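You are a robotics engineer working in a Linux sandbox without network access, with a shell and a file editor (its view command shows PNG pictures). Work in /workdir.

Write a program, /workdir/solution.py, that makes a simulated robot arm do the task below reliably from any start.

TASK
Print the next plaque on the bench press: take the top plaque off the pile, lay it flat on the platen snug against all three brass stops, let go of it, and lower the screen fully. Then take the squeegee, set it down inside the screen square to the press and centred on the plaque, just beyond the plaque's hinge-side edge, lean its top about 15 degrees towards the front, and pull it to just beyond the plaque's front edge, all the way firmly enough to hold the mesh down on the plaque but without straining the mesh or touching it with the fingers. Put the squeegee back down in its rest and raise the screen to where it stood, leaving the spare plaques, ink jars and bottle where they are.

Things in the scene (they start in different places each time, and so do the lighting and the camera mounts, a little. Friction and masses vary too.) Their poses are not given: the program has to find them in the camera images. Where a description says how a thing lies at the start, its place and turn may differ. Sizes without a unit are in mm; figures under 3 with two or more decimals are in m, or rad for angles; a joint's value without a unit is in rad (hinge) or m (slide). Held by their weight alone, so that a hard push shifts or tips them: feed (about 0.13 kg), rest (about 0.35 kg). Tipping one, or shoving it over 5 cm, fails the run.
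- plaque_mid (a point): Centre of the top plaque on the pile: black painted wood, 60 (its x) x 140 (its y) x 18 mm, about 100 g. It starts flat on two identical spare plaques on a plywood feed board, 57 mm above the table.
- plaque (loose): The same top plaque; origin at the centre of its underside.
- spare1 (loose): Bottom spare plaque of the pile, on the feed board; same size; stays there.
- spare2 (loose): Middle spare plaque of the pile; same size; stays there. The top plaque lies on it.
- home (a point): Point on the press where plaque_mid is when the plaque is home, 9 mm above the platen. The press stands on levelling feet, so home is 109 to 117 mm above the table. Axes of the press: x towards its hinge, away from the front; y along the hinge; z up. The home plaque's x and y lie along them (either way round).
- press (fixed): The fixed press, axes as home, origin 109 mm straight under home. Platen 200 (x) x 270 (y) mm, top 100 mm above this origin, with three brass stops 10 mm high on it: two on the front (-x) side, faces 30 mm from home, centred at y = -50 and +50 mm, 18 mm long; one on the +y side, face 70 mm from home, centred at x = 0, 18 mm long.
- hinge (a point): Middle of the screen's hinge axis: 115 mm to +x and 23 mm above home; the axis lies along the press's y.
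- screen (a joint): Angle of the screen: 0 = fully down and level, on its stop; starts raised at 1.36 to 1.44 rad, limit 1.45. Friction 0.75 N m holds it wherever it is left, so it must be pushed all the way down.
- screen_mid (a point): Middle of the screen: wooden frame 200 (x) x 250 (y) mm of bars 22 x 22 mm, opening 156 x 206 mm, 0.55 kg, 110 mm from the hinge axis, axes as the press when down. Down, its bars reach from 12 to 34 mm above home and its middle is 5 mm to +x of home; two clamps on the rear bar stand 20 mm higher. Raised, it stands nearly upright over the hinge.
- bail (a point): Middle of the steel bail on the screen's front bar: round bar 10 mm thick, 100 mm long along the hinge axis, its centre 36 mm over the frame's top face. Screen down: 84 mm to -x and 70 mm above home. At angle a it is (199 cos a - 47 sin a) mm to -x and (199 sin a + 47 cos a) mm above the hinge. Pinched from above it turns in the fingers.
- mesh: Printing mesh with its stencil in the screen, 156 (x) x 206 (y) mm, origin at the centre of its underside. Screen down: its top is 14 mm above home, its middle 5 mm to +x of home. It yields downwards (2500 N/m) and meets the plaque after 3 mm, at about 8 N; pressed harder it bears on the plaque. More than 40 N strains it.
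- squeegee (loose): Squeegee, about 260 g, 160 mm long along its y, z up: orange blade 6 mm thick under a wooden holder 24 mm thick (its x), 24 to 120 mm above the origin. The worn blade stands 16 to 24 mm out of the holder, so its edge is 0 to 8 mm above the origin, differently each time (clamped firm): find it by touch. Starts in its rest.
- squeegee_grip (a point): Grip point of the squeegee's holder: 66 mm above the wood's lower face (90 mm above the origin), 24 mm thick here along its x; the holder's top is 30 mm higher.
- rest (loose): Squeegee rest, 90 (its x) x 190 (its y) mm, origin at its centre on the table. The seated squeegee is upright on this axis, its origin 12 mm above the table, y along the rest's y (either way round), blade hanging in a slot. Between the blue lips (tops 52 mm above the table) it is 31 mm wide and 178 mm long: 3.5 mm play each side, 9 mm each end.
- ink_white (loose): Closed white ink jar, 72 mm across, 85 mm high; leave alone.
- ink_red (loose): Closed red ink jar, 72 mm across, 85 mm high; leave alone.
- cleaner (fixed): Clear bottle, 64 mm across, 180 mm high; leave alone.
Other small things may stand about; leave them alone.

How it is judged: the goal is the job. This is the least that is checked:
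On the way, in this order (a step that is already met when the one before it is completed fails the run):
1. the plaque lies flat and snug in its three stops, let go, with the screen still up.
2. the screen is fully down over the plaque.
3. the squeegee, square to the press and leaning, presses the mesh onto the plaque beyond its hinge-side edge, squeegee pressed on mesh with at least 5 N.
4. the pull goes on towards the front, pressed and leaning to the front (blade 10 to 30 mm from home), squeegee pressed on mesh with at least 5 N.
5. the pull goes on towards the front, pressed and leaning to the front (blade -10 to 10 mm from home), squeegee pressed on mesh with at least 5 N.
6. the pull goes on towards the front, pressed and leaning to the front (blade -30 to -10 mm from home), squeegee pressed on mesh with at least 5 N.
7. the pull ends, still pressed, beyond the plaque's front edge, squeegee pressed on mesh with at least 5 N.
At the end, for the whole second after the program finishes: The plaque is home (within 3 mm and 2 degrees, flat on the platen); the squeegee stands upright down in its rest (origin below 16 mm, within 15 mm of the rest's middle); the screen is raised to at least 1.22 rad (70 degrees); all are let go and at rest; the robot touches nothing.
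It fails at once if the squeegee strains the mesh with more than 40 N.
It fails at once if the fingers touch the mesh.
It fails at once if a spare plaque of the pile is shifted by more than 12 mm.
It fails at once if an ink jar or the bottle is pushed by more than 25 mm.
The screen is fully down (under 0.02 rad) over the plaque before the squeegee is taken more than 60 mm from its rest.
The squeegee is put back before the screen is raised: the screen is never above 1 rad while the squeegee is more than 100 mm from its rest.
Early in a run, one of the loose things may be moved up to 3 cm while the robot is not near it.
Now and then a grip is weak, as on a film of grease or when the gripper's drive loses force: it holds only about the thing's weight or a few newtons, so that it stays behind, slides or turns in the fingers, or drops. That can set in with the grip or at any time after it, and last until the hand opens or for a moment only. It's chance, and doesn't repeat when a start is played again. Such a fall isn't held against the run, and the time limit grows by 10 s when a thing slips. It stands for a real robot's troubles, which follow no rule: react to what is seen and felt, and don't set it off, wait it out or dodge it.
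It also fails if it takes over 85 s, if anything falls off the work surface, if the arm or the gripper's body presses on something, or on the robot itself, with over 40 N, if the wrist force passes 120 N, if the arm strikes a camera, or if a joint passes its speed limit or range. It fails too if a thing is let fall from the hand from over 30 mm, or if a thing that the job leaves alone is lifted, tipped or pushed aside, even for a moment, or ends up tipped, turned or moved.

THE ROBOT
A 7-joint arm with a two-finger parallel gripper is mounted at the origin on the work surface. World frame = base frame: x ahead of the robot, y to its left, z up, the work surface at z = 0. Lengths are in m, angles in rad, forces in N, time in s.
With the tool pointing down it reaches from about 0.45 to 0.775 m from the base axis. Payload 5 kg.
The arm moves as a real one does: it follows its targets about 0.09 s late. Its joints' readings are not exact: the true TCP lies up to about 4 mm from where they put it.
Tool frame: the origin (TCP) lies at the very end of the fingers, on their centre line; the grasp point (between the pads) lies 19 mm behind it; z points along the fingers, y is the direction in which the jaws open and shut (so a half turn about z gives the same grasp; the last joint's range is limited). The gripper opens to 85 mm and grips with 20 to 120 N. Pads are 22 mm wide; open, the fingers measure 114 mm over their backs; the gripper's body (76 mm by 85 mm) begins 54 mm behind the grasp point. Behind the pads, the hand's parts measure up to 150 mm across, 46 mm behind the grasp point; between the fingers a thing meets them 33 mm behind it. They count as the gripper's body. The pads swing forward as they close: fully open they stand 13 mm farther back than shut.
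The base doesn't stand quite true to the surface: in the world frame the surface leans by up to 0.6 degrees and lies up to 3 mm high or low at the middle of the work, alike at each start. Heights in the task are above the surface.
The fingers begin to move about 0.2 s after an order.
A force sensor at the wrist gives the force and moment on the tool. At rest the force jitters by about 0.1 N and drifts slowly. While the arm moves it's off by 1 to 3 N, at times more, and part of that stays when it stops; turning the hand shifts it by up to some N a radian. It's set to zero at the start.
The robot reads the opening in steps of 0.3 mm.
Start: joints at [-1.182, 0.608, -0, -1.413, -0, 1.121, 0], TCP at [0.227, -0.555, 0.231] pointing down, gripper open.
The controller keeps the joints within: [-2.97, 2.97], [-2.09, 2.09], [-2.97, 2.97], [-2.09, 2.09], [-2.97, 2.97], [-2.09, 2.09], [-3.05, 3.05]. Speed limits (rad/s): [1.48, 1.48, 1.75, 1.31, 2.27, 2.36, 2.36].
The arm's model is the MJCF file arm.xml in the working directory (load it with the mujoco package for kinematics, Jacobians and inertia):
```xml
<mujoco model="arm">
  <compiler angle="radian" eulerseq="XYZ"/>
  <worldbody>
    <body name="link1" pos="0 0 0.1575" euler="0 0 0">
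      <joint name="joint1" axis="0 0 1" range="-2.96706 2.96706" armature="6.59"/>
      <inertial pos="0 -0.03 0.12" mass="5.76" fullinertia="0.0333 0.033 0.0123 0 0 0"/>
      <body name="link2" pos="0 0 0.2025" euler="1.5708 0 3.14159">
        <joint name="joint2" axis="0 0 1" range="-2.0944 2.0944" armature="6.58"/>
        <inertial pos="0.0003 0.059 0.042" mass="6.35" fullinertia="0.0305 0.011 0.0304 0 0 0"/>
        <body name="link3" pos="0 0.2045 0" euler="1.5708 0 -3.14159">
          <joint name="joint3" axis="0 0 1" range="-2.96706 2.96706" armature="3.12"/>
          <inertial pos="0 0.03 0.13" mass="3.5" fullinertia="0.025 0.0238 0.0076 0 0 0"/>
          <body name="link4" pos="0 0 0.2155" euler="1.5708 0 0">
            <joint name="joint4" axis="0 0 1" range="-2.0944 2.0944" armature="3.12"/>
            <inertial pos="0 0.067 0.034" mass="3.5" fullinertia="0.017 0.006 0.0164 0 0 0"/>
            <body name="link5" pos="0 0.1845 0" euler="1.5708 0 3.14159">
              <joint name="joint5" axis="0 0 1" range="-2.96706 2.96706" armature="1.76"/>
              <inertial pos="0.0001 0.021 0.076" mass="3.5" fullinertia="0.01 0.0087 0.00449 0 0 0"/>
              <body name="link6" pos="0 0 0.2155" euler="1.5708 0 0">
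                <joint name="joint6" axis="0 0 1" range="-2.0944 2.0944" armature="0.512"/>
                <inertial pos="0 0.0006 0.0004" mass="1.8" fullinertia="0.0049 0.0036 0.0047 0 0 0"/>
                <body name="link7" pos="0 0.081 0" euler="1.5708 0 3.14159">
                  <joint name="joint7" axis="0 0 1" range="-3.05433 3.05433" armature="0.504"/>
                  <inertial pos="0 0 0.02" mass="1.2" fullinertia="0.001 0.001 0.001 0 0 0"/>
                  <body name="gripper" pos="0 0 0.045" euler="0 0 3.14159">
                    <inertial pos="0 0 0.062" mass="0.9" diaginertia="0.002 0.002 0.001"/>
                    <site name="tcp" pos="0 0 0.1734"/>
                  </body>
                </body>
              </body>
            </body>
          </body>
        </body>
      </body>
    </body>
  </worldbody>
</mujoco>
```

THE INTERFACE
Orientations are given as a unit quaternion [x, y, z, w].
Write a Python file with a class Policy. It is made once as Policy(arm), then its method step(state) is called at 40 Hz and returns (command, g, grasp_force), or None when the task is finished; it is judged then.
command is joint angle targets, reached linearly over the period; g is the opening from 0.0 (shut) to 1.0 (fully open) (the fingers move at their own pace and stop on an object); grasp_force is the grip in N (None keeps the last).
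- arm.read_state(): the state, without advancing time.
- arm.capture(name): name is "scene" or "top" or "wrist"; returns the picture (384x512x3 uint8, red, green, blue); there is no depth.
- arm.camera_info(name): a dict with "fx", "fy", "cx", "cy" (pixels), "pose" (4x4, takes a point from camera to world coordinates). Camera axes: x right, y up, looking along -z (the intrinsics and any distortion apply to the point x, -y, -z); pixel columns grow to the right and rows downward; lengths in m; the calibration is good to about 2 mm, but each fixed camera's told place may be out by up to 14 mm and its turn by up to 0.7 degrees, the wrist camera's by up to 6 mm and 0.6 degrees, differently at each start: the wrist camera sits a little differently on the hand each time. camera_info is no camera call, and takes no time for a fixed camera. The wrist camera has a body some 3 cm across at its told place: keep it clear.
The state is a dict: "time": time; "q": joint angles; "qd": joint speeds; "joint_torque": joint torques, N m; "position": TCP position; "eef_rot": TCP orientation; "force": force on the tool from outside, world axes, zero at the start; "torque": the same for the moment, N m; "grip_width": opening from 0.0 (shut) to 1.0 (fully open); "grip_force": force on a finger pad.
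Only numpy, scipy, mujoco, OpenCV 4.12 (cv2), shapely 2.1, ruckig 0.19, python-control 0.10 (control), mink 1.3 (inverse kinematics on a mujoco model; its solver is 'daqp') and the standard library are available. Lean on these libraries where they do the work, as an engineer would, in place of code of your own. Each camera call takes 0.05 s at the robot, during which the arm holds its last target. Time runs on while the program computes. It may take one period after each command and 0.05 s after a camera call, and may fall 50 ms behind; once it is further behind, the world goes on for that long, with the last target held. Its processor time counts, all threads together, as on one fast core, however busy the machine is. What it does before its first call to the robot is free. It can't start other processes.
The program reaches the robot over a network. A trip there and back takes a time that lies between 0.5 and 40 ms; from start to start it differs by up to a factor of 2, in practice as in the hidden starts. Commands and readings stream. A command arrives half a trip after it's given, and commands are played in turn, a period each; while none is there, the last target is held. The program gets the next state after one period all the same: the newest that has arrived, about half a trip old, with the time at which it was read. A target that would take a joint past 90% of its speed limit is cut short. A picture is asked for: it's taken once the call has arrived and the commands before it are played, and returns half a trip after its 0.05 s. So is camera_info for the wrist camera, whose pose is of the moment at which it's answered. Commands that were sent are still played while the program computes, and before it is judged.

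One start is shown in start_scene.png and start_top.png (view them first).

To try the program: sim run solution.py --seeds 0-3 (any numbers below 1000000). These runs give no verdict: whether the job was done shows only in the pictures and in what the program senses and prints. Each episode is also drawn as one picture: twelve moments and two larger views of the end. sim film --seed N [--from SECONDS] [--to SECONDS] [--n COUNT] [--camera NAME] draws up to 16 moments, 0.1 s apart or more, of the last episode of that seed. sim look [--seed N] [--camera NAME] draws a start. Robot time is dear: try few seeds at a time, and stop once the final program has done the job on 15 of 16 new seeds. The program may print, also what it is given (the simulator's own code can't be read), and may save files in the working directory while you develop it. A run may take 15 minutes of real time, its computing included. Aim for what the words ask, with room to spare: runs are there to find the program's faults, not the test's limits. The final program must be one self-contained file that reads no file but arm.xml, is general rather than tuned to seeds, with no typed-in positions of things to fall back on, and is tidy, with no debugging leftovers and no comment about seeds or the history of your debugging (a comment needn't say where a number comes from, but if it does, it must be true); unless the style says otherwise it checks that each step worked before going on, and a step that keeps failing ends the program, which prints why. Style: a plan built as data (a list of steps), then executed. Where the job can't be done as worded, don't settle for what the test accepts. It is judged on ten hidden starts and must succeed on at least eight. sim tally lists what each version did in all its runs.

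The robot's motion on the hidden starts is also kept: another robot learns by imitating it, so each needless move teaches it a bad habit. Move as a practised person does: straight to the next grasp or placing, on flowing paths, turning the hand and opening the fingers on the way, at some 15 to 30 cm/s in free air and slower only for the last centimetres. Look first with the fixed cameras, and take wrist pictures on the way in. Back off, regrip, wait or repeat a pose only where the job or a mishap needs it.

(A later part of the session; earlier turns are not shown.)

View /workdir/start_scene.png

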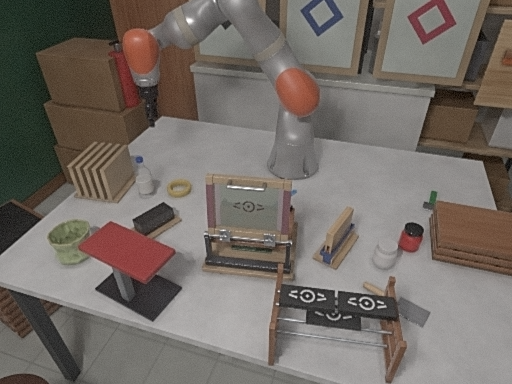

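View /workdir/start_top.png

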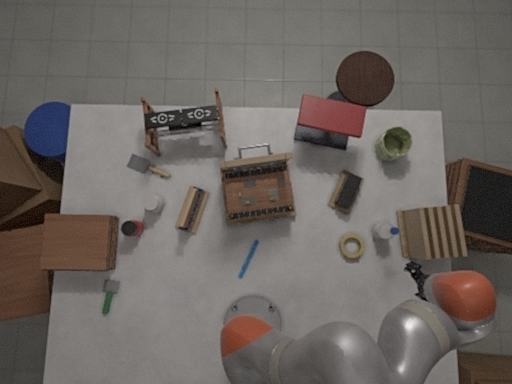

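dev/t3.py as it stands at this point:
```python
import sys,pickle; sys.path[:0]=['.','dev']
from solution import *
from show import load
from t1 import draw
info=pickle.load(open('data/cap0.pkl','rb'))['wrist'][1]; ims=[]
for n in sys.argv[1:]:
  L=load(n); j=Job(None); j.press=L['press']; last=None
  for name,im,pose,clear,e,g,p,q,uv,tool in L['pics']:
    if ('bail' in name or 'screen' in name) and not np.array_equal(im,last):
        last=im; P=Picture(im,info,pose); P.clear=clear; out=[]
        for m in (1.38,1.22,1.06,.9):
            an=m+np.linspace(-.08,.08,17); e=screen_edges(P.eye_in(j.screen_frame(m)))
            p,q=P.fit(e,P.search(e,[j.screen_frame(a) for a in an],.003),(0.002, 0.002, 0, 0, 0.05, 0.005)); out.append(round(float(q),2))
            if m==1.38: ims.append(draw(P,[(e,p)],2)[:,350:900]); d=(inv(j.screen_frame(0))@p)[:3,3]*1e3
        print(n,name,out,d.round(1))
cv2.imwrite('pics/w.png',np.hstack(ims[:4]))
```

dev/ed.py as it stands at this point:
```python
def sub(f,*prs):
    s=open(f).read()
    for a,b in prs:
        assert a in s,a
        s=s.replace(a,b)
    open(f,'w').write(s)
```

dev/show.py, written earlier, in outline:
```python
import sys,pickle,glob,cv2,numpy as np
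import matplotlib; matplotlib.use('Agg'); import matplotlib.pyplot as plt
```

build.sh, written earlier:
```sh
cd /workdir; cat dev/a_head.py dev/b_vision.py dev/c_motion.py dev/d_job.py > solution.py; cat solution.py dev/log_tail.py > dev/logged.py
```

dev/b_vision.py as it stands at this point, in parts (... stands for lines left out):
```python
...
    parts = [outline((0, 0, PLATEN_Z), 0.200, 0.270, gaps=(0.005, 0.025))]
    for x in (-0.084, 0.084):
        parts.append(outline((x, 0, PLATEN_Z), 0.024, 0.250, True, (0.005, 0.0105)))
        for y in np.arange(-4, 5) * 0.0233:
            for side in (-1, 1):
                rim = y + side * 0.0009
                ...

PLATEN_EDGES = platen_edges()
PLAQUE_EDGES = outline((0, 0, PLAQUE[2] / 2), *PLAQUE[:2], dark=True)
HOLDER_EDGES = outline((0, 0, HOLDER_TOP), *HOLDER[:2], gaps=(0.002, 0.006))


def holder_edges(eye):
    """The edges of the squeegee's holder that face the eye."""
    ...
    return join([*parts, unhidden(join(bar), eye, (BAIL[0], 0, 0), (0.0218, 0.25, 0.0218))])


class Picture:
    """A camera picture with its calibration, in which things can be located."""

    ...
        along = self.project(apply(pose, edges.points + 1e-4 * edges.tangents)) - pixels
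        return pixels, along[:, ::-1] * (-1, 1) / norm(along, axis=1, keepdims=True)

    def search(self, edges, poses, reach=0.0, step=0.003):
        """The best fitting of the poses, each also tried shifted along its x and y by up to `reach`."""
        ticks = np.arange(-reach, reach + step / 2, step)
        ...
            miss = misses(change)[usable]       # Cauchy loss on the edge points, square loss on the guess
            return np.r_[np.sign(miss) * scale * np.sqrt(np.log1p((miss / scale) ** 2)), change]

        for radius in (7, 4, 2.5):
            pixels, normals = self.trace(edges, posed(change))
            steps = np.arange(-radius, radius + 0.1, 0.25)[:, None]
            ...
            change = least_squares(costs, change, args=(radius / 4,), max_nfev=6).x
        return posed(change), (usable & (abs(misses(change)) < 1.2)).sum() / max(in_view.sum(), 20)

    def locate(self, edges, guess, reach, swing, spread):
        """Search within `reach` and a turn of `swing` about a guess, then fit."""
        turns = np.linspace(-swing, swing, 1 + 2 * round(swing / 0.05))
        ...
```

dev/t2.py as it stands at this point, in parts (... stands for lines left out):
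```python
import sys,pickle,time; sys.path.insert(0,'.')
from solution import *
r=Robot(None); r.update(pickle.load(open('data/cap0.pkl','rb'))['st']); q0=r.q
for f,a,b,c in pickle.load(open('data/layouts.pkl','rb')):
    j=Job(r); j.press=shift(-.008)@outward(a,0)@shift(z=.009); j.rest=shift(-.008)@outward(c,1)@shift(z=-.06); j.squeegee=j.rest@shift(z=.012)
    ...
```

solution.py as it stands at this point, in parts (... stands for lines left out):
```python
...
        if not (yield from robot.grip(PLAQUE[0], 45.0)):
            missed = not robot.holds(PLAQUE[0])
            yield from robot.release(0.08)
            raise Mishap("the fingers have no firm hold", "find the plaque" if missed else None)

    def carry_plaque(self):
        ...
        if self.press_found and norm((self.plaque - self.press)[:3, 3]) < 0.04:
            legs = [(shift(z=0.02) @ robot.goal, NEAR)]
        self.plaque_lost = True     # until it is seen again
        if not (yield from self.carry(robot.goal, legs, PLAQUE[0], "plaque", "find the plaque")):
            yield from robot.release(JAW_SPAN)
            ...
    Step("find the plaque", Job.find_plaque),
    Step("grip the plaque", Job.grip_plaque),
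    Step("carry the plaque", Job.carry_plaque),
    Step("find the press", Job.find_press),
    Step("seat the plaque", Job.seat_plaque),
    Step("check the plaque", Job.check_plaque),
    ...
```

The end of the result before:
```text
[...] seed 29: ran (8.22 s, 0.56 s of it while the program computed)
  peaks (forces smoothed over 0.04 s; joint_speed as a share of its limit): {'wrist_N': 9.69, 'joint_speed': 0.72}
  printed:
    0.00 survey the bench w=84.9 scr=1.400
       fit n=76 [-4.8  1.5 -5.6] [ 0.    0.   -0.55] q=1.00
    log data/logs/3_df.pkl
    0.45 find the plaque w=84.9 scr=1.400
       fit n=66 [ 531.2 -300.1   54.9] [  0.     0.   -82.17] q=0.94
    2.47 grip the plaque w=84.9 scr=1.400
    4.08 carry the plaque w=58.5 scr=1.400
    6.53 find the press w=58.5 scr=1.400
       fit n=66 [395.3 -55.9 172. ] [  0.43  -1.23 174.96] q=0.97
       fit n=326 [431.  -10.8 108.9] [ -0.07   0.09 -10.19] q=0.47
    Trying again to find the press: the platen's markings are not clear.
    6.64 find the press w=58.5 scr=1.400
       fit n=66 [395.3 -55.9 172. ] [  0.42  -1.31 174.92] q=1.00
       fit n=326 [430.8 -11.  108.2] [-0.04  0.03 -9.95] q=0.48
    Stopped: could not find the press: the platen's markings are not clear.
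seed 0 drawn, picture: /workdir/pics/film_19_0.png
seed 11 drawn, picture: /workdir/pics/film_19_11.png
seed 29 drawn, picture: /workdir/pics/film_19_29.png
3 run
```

```bash
cd /workdir; python dev/show.py 3; cp pics/w.png pics/w3.png; python dev/show.py 4; python -c "
import cv2,numpy as np
cv2.imwrite('pics/w3.png',cv2.resize(np.vstack([cv2.imread('pics/w3.png')[:384,512:],cv2.imread('pics/w.png')[:384,512:]]),None,fx=1.8,fy=1.8))"; python dev/t3.py 5 4
```

View /workdir/pics/w.png

View /workdir/pics/w3.png

View /workdir/pics/m.png

```text
5 find the bail [0.48, 0.3, 0.36, 0.34] [-0.6 -3.8  2.9]
5 raise the screen [0.54, 0.44, 0.48, 0.57] [-0.5  5.1  1.8]
5 raise the screen [0.54, 0.5, 0.48, 0.56] [-0.5  4.8  2.1]
4 find the bail [0.57, 0.35, 0.4, 0.27] [-0.7 -1.5  4.8]
4 raise the screen [0.72, 0.52, 0.41, 0.35] [ 0.   0.8 -0.2]
4 raise the screen [0.72, 0.53, 0.28, 0.34] [ 0.   0.7 -0.2]
```

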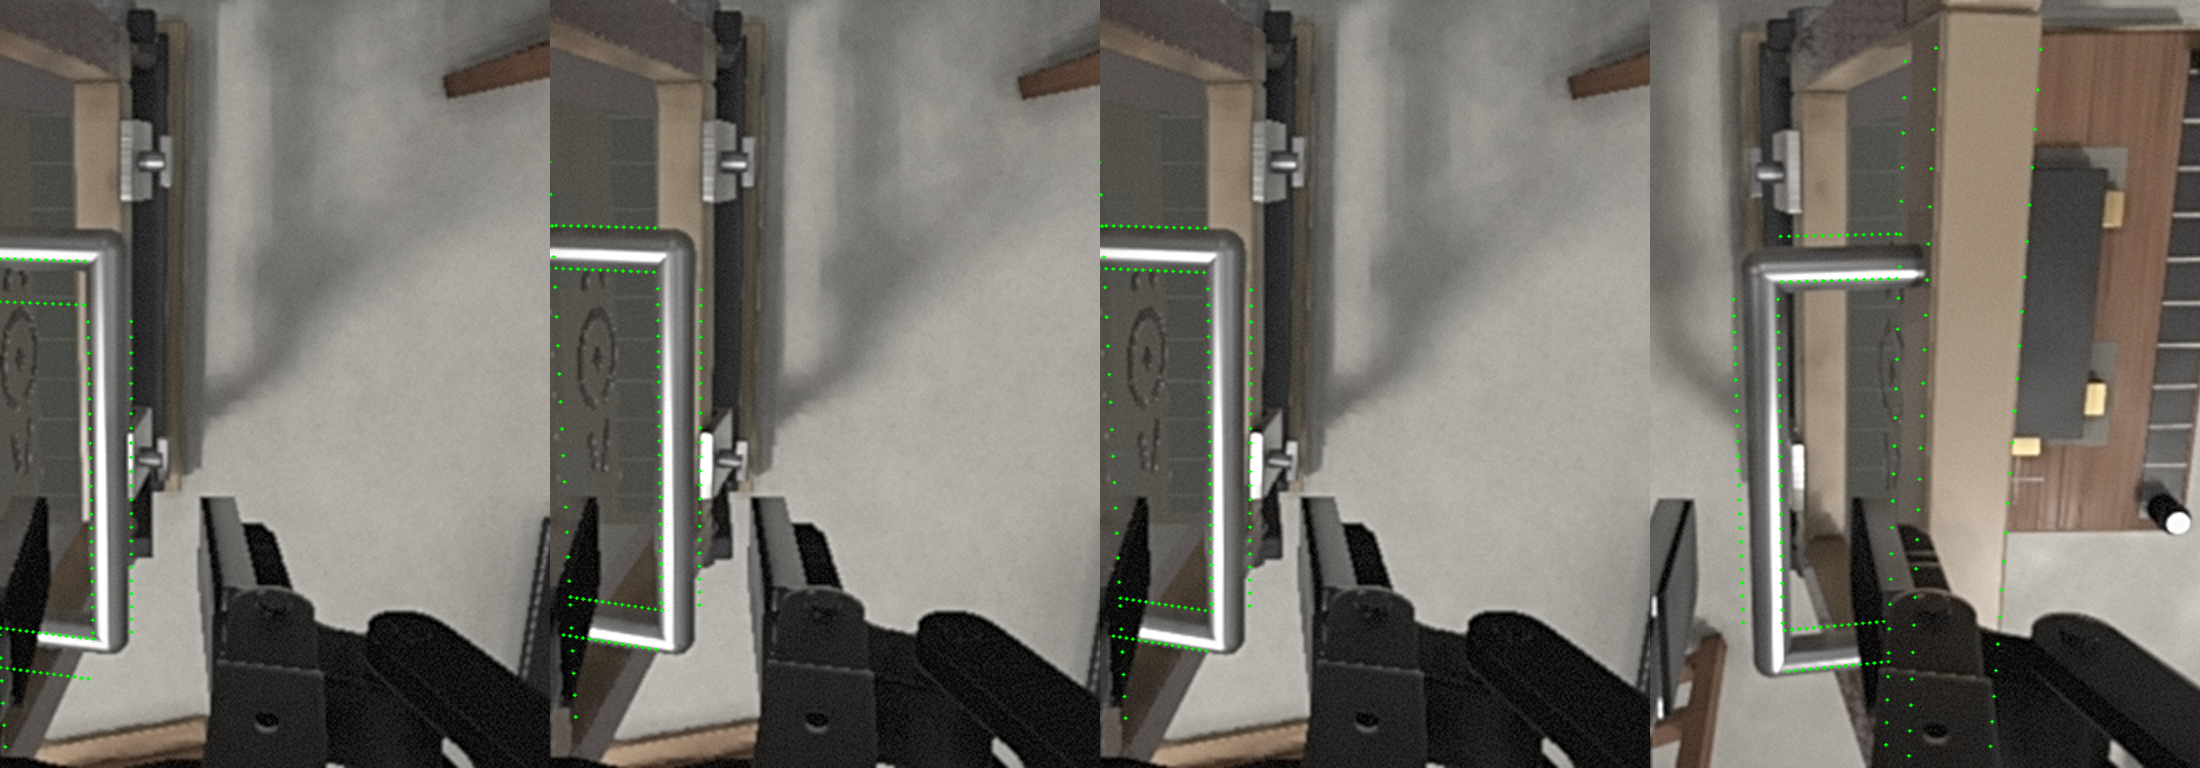

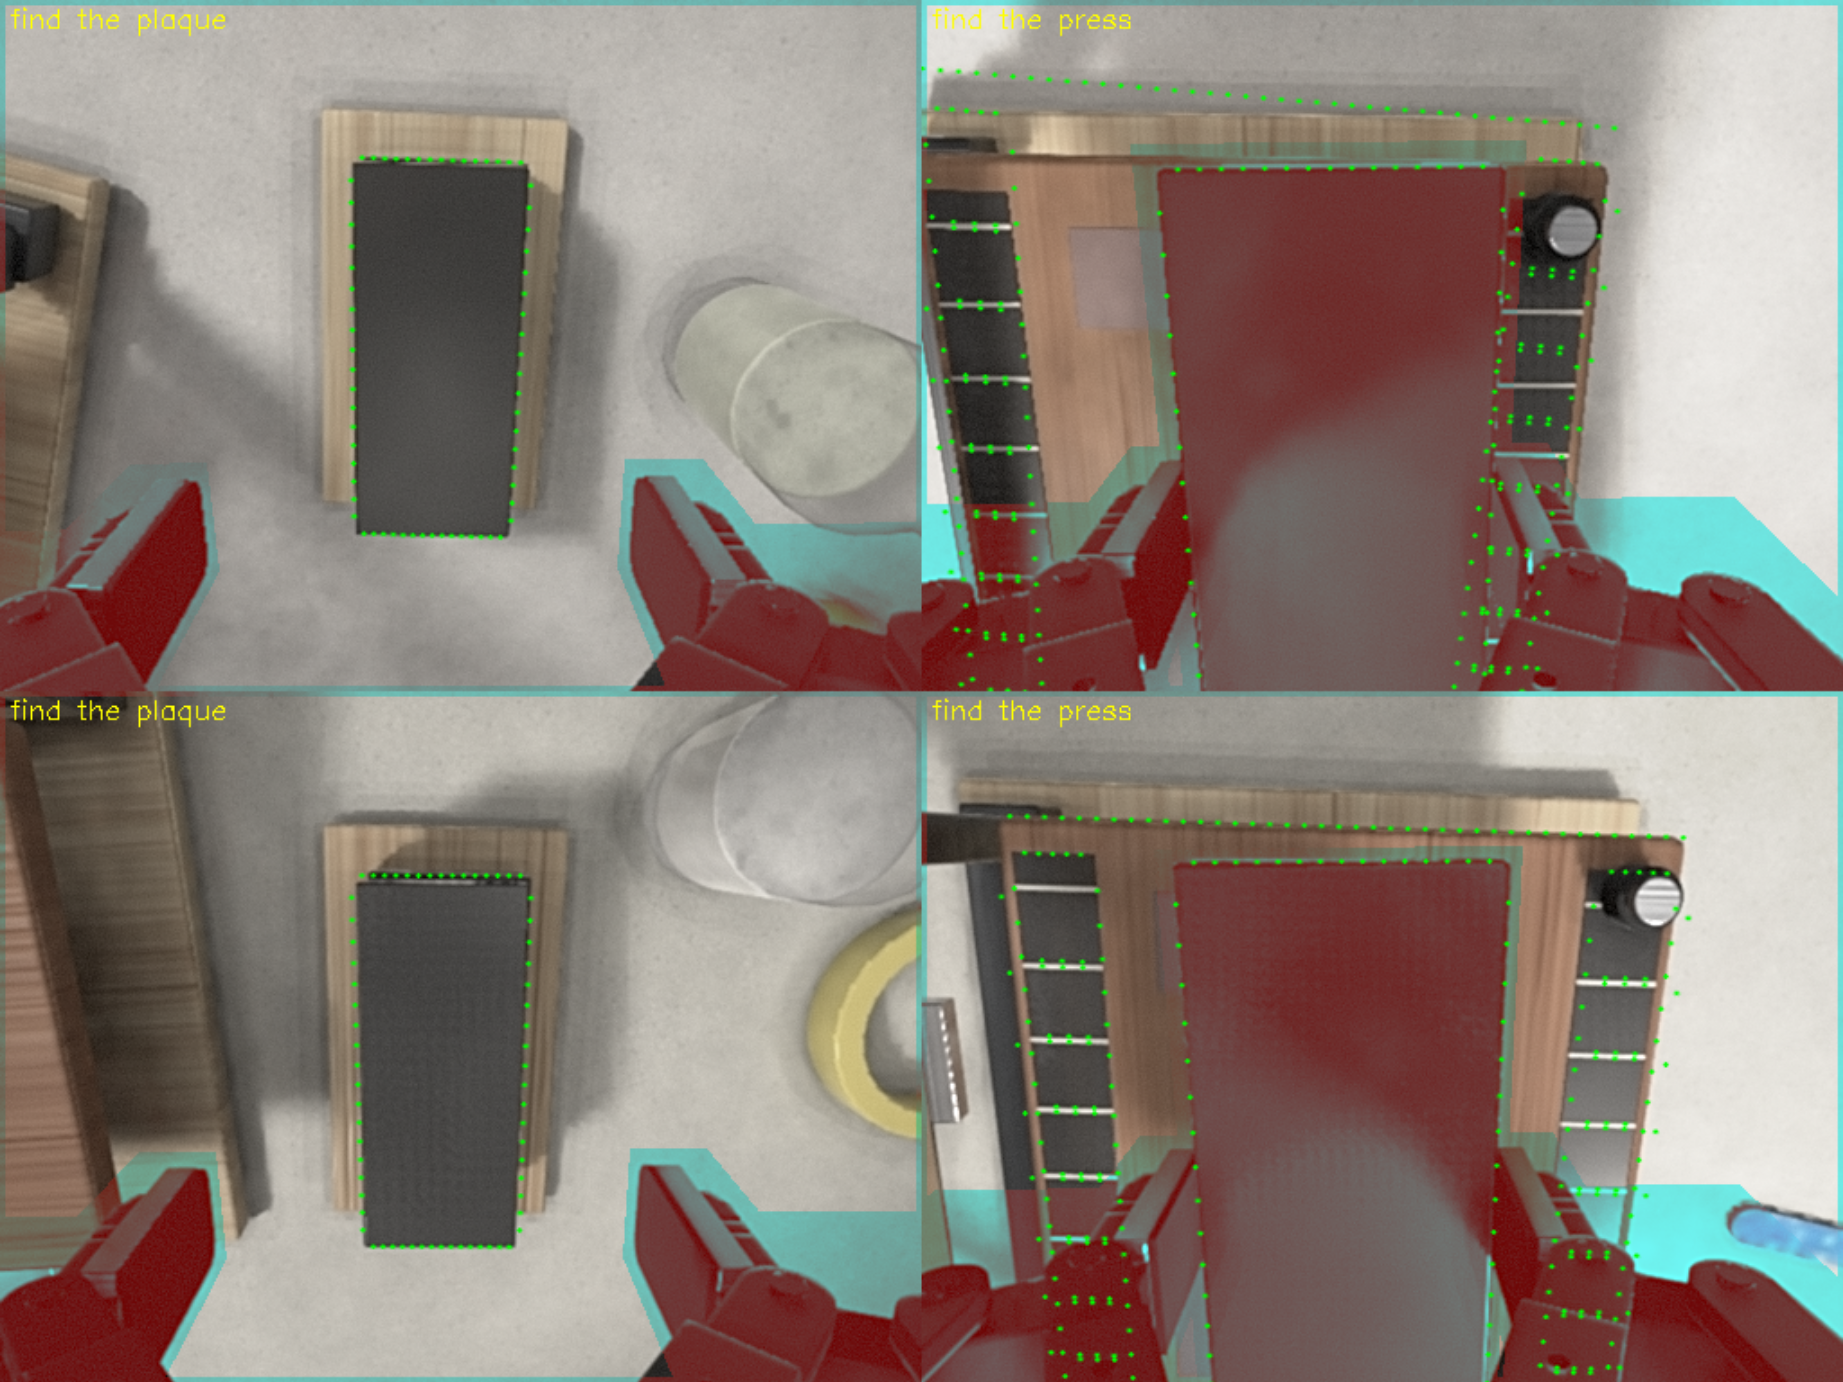

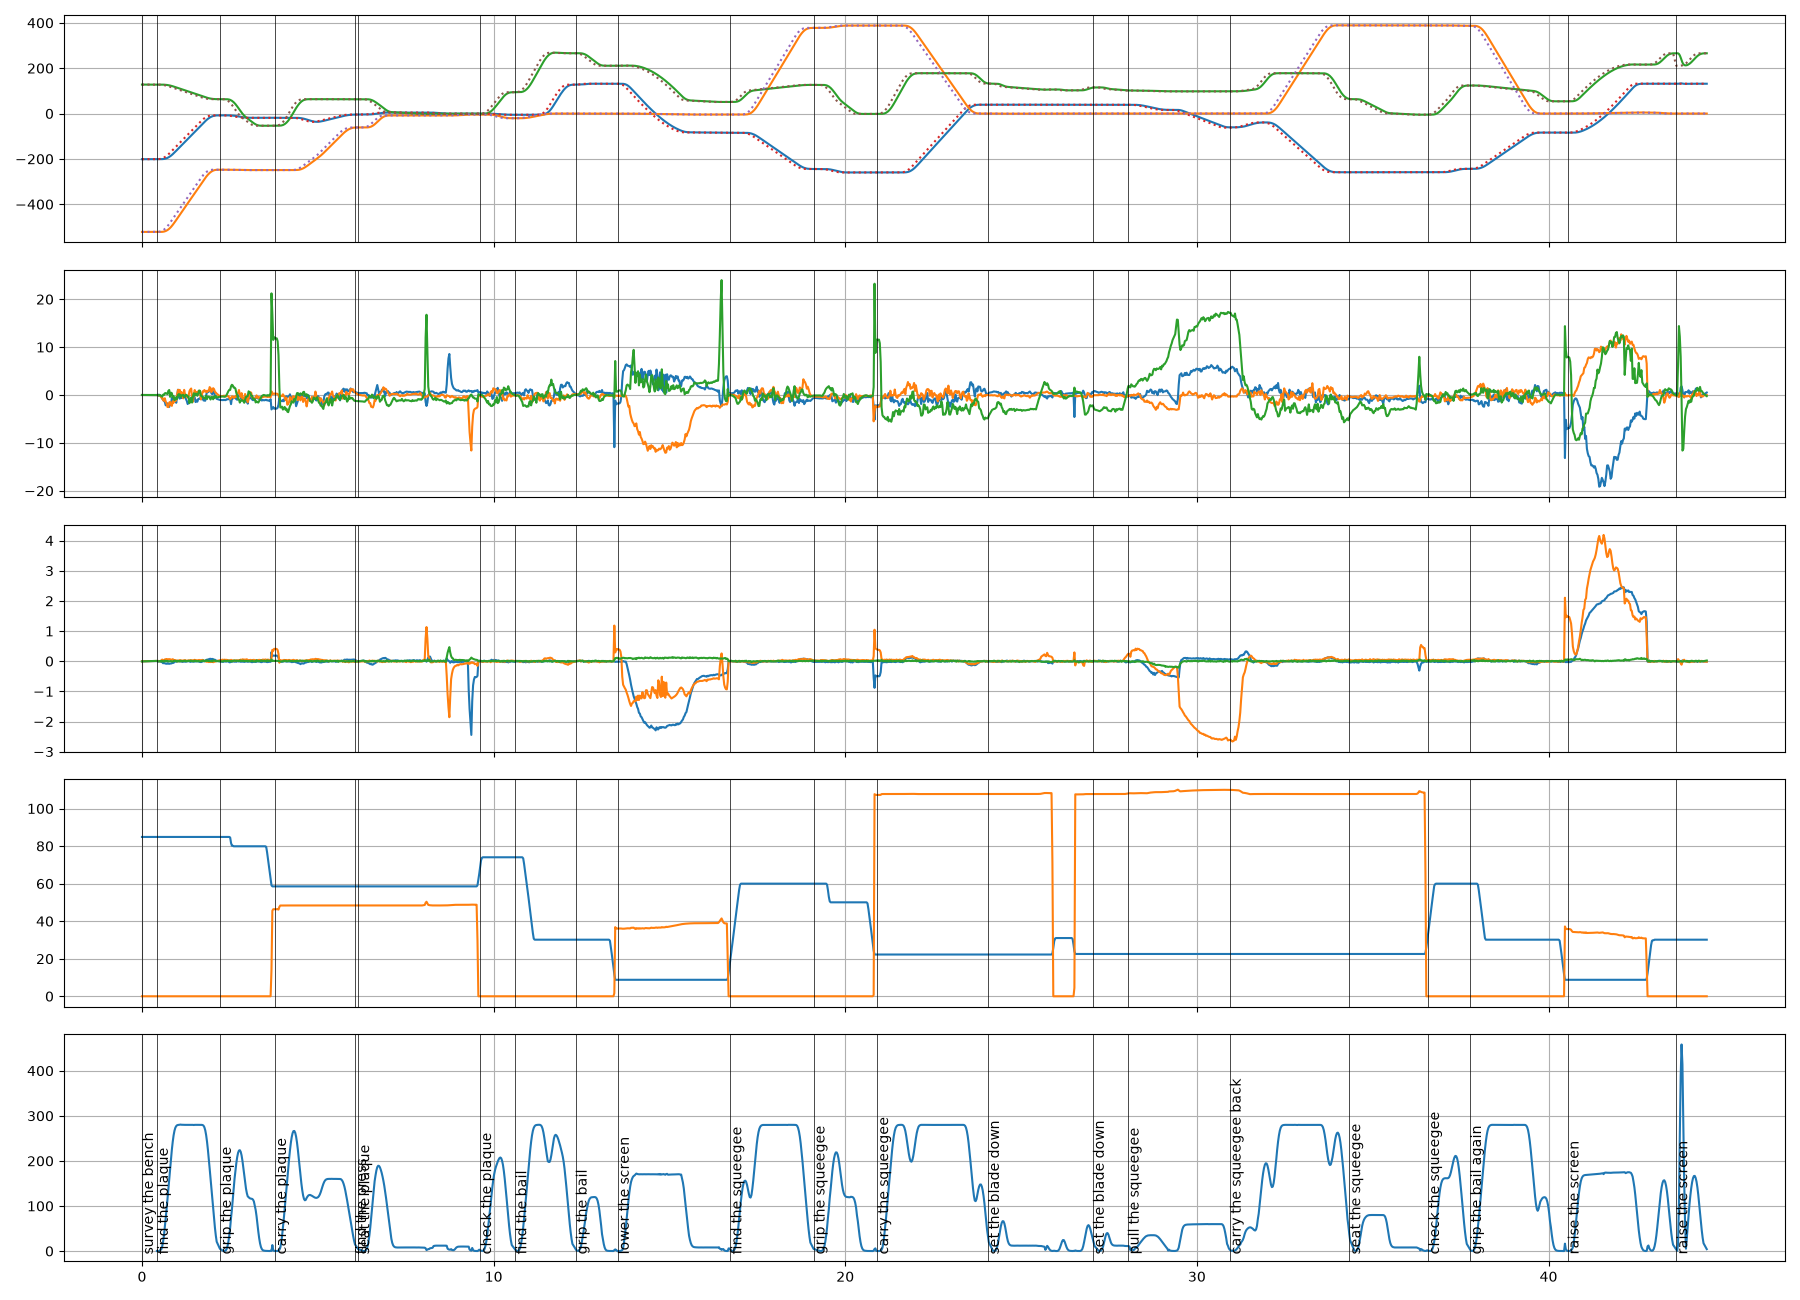

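```bash
cd /workdir; python - <<'E'
import sys; sys.path.insert(0,'dev')
from ed import sub
s=open('dev/b_vision.py').read()
a=s.index("def rod("); b=s.index("class Picture")
s=s[:a]+'''def front_bar(eye):
    """Visible long edges of the screen's front bar, and points on the face that it turns to the eye.
    The screen's frame has its origin on the hinge."""
    middle = np.array([BAIL[0], 0, 0])
    edges = join([line(middle + (x, -0.1, z), middle + (x, 0.1, z)) for x in (-0.011, 0.011) for z in (-0.011, 0.011)])
    in_front = middle[0] - eye[0] > eye[2]
    face = [(-0.011, y, w) if in_front else (w, y, 0.011)
            for w in (-0.008, 0, 0.008) for y in (-0.09, -0.075, -0.02, 0, 0.02, 0.075, 0.09)]
    return unhidden(edges, eye, middle, (0.0218, 0.25, 0.0218)), middle + face


'''+s[b:]
a=s.index("    def search("); b=s.index("    def fit(")
s=s[:a]+'''    def in_view(self, pixels):
        return self.sample(self.clear, pixels[None])[0] > 0

    def tones(self, points):
        """Log brightness and warmth of colour at those of the points that are in view."""
        pixels = self.project(points)
        grey, red = self.sample(self.channels, pixels[None])[0, self.in_view(pixels)].T
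        return np.log(grey + 10), red / (grey + 10)

    def rank(self, edges, poses, reach=0.0, step=0.003, blur=2.2):
        """(score, pose) for each pose at its best shift, by up to `reach` along its x and y; best first."""
        ticks = np.arange(-reach, reach + step / 2, step)
        offsets = np.stack(np.meshgrid(ticks, ticks, 0), -1).reshape(-1, 3)
        ranking = []
        for pose in poses:
            seen = inv(self.pose) @ pose
            x, y, z = np.float32(apply(seen, edges.points).T[:, None]) + np.float32(seen[:3, :3] @ offsets.T)[..., None]
            pixels = cv2.merge([float(c) + float(f) * v / z for c, f, v in zip(self.centre, self.focal, (x, y))])
            contrast = self.contrast(pixels, self.trace(edges, pose)[1], edges.dark, blur)
            score = (contrast / (contrast + 0.3)).mean(1)
            ranking.append((score.max(), pose @ shift(*offsets[score.argmax()])))
        return sorted(ranking, key=lambda entry: -entry[0])

    def search(self, edges, poses, reach=0.0, step=0.003, blur=2.2):
        return self.rank(edges, poses, reach, step, blur)[0][1]

'''+s[b:]
a=s.index("    def locate(")
s=s[:a]+'''    def locate(self, edges, guess, reach, swing, spread, rise=0.0):
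        """Search within `reach`, a turn of `swing` and a height of `rise` about a guess, then fit."""
        turns = np.linspace(-swing, swing, 1 + 2 * round(swing / 0.04))
        heights = np.unique([-rise, 0, rise]) * 2 / 3
        rough = self.rank(edges, [guess @ frame((0, 0, z), (0, 0, a)) for a in turns for z in heights], reach)
        close = [pose @ frame((0, 0, z), (0, 0, a)) for _, pose in rough[:4] for a in (-0.014, 0, 0.014) for z in heights / 3]
        return self.fit(edges, self.search(edges, close, 0.002, 0.001, 1.2), spread)


'''
open('dev/b_vision.py','w').write(s)
sub('dev/b_vision.py',("HOLDER_EDGES = outline((0, 0, HOLDER_TOP), *HOLDER[:2], gaps=(0.002, 0.006))","""HOLDER_EDGES = outline((0, 0, HOLDER_TOP), *HOLDER[:2], gaps=(0.002, 0.006))
BAIL_POINTS = BAIL + np.array([(0, y, 0) for y in np.linspace(-0.04, 0.04, 12)]
                              + [(0, y, z) for y in (-0.05, 0.05) for z in np.linspace(-0.03, 0, 6)])"""),
("for radius in (7, 4, 2.5)","for radius in (6, 4, 2.5)"))
E
sh dev/build.sh
cat > dev/t4.py <<'E'
import sys,pickle,time; sys.path[:0]=['.','dev']
from solution import *
from show import load
import matplotlib.pyplot as plt
info=pickle.load(open('data/cap0.pkl','rb'))['wrist'][1]; rng=np.random.default_rng(0)
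fig,ax=plt.subplots(3,3,figsize=(18,12));ax=iter(ax.ravel())
for n in sys.argv[1:]:
  L=load(n); j=Job(None); j.press=L['press']; last=None
  for name,im,pose,clear,e,g,p,q,uv,tool in L['pics']:
    P=Picture(im,info,pose); P.clear=clear
    if name=='find the press' and len(e[0])>200:
        for k in range(4):
            t=time.time(); gg=j.press@frame(rng.uniform(-1,1,3)*(.02,.02,.008),(0,0,rng.uniform(-.06,.06))); P.slopes={}
            p,q=P.locate(PLATEN_EDGES,gg,.039,.08,(.01,.01,.005,.005,.005,.1),.01); d=inv(j.press)@p; print(n,(d[:3,3]*1e3).round(1),np.degrees(rotvec_of(d)).round(2),round(q,2),round(time.time()-t,2))
    if name=='find the plaque':
        z={'2':.0525,'3':.053,'4':.053,'5':.051}[n]; p=shift(z=z-p[2,3])@p
        r=max([(P.rank(unhidden(outline((0,0,-.045),w,l),P.eye_in(p),(0,0,-.018),(.07,.15,.054)),[p@turn(z=a) for a in np.arange(-.06,.06,.015)],.008,.001,1.2)[0]+(w,l)) for w in np.arange(.09,.11,.001) for l in np.arange(.17,.19,.002)],key=lambda r:r[0]); print('board',r[0],r[2:],((inv(p)@r[1])[:3,3]*1e3).round(1))
    if ('bail' in name or 'screen' in name) and not np.array_equal(im,last):
        last=im; o=[];A=np.arange(.95,1.5,.005)
        for a in A:
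            f=j.screen_frame(a); e,face=front_bar(P.eye_in(f)); e=select(e,P.in_view(P.trace(e,f)[0])); l,w=P.tones(apply(f,face)); _,wb=P.tones(apply(f,BAIL_POINTS))
            o.append([P.rank(e,[f],blur=1.2)[0][0] if len(e[0]) else 0,w.mean(),l.std(),w.std(),abs(wb).mean()])
        o=np.array(o); x=next(ax); x.plot(A,o); x.plot(A,o[:,0]+np.minimum(o[:,1],.35)-o[:,2:].sum(1),'k');x.set_title(n+name);x.grid()
plt.tight_layout();plt.savefig('pics/m.png')
E
sed -i 's/np.arange(-4, 5) \* 0.0233/np.arange(-5, 6) * 0.0233/' dev/b_vision.py; sh dev/build.sh; python dev/t4.py 2 3 4 5 2>&1 | grep -v -i warn
```

View /workdir/pics/m.png

```text
board 0.47961333 (np.float64(0.099), np.float64(0.17400000000000002)) [2. 0. 0.]
2 [1.  0.9 0.4] [ 0.03  0.17 -0.26] 0.76 0.17
2 [ 0.1 -0.2  0.7] [ 0.02 -0.02  0.24] 0.67 0.15
2 [1.  0.9 0.4] [ 0.04  0.17 -0.26] 0.76 0.14
2 [1.  0.9 0.4] [ 0.03  0.17 -0.25] 0.76 0.18
board 0.47806168 (np.float64(0.09), np.float64(0.17200000000000001)) [8. 1. 0.]
3 [ 5.6  6.5 -0.9] [-0.07  0.2  -1.34] 0.74 0.15
3 [  7.7 -14.1  -6.2] [ 0.04 -0.07 -1.79] 0.57 0.16
3 [ 5.6  6.5 -0.9] [-0.07  0.19 -1.34] 0.74 0.15
3 [ 5.6  6.6 -0.9] [-0.07  0.2  -1.34] 0.74 0.14
3 [ 7.6  8.  -5.5] [-0.01  0.1  -1.16] 0.72 0.14
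3 [ 5.3  6.4 -1. ] [-0.08  0.13 -1.27] 0.77 0.13
3 [ 7.6  8.  -5.5] [-0.01  0.11 -1.15] 0.73 0.13
3 [ 7.6  8.  -5.6] [-0.02  0.11 -1.15] 0.74 0.12
board 0.48812675 (np.float64(0.1), np.float64(0.17400000000000002)) [-0. -1.  0.]
4 [-0.4 -0.7  4. ] [-0.03  0.08 -0.15] 0.71 0.14
4 [-0.4 -0.7  4. ] [-0.03  0.08 -0.15] 0.71 0.15
4 [-0.4 -0.7  3.9] [-0.03  0.08 -0.15] 0.71 0.16
4 [-0.4 -0.7  3.9] [-0.04  0.09 -0.15] 0.71 0.16
board 0.4901711 (np.float64(0.09), np.float64(0.17400000000000002)) [ 7. -1.  0.]
5 [-0.2 -0.2 -0.3] [-0.15 -0.16 -0.43] 0.8 0.16
5 [-0.2 -0.2 -0.3] [-0.15 -0.16 -0.43] 0.8 0.18
5 [-0.2 -0.2 -0.3] [-0.15 -0.16 -0.43] 0.8 0.18
5 [-0.2 -0.2 -0.3] [-0.16 -0.15 -0.43] 0.79 0.15
```

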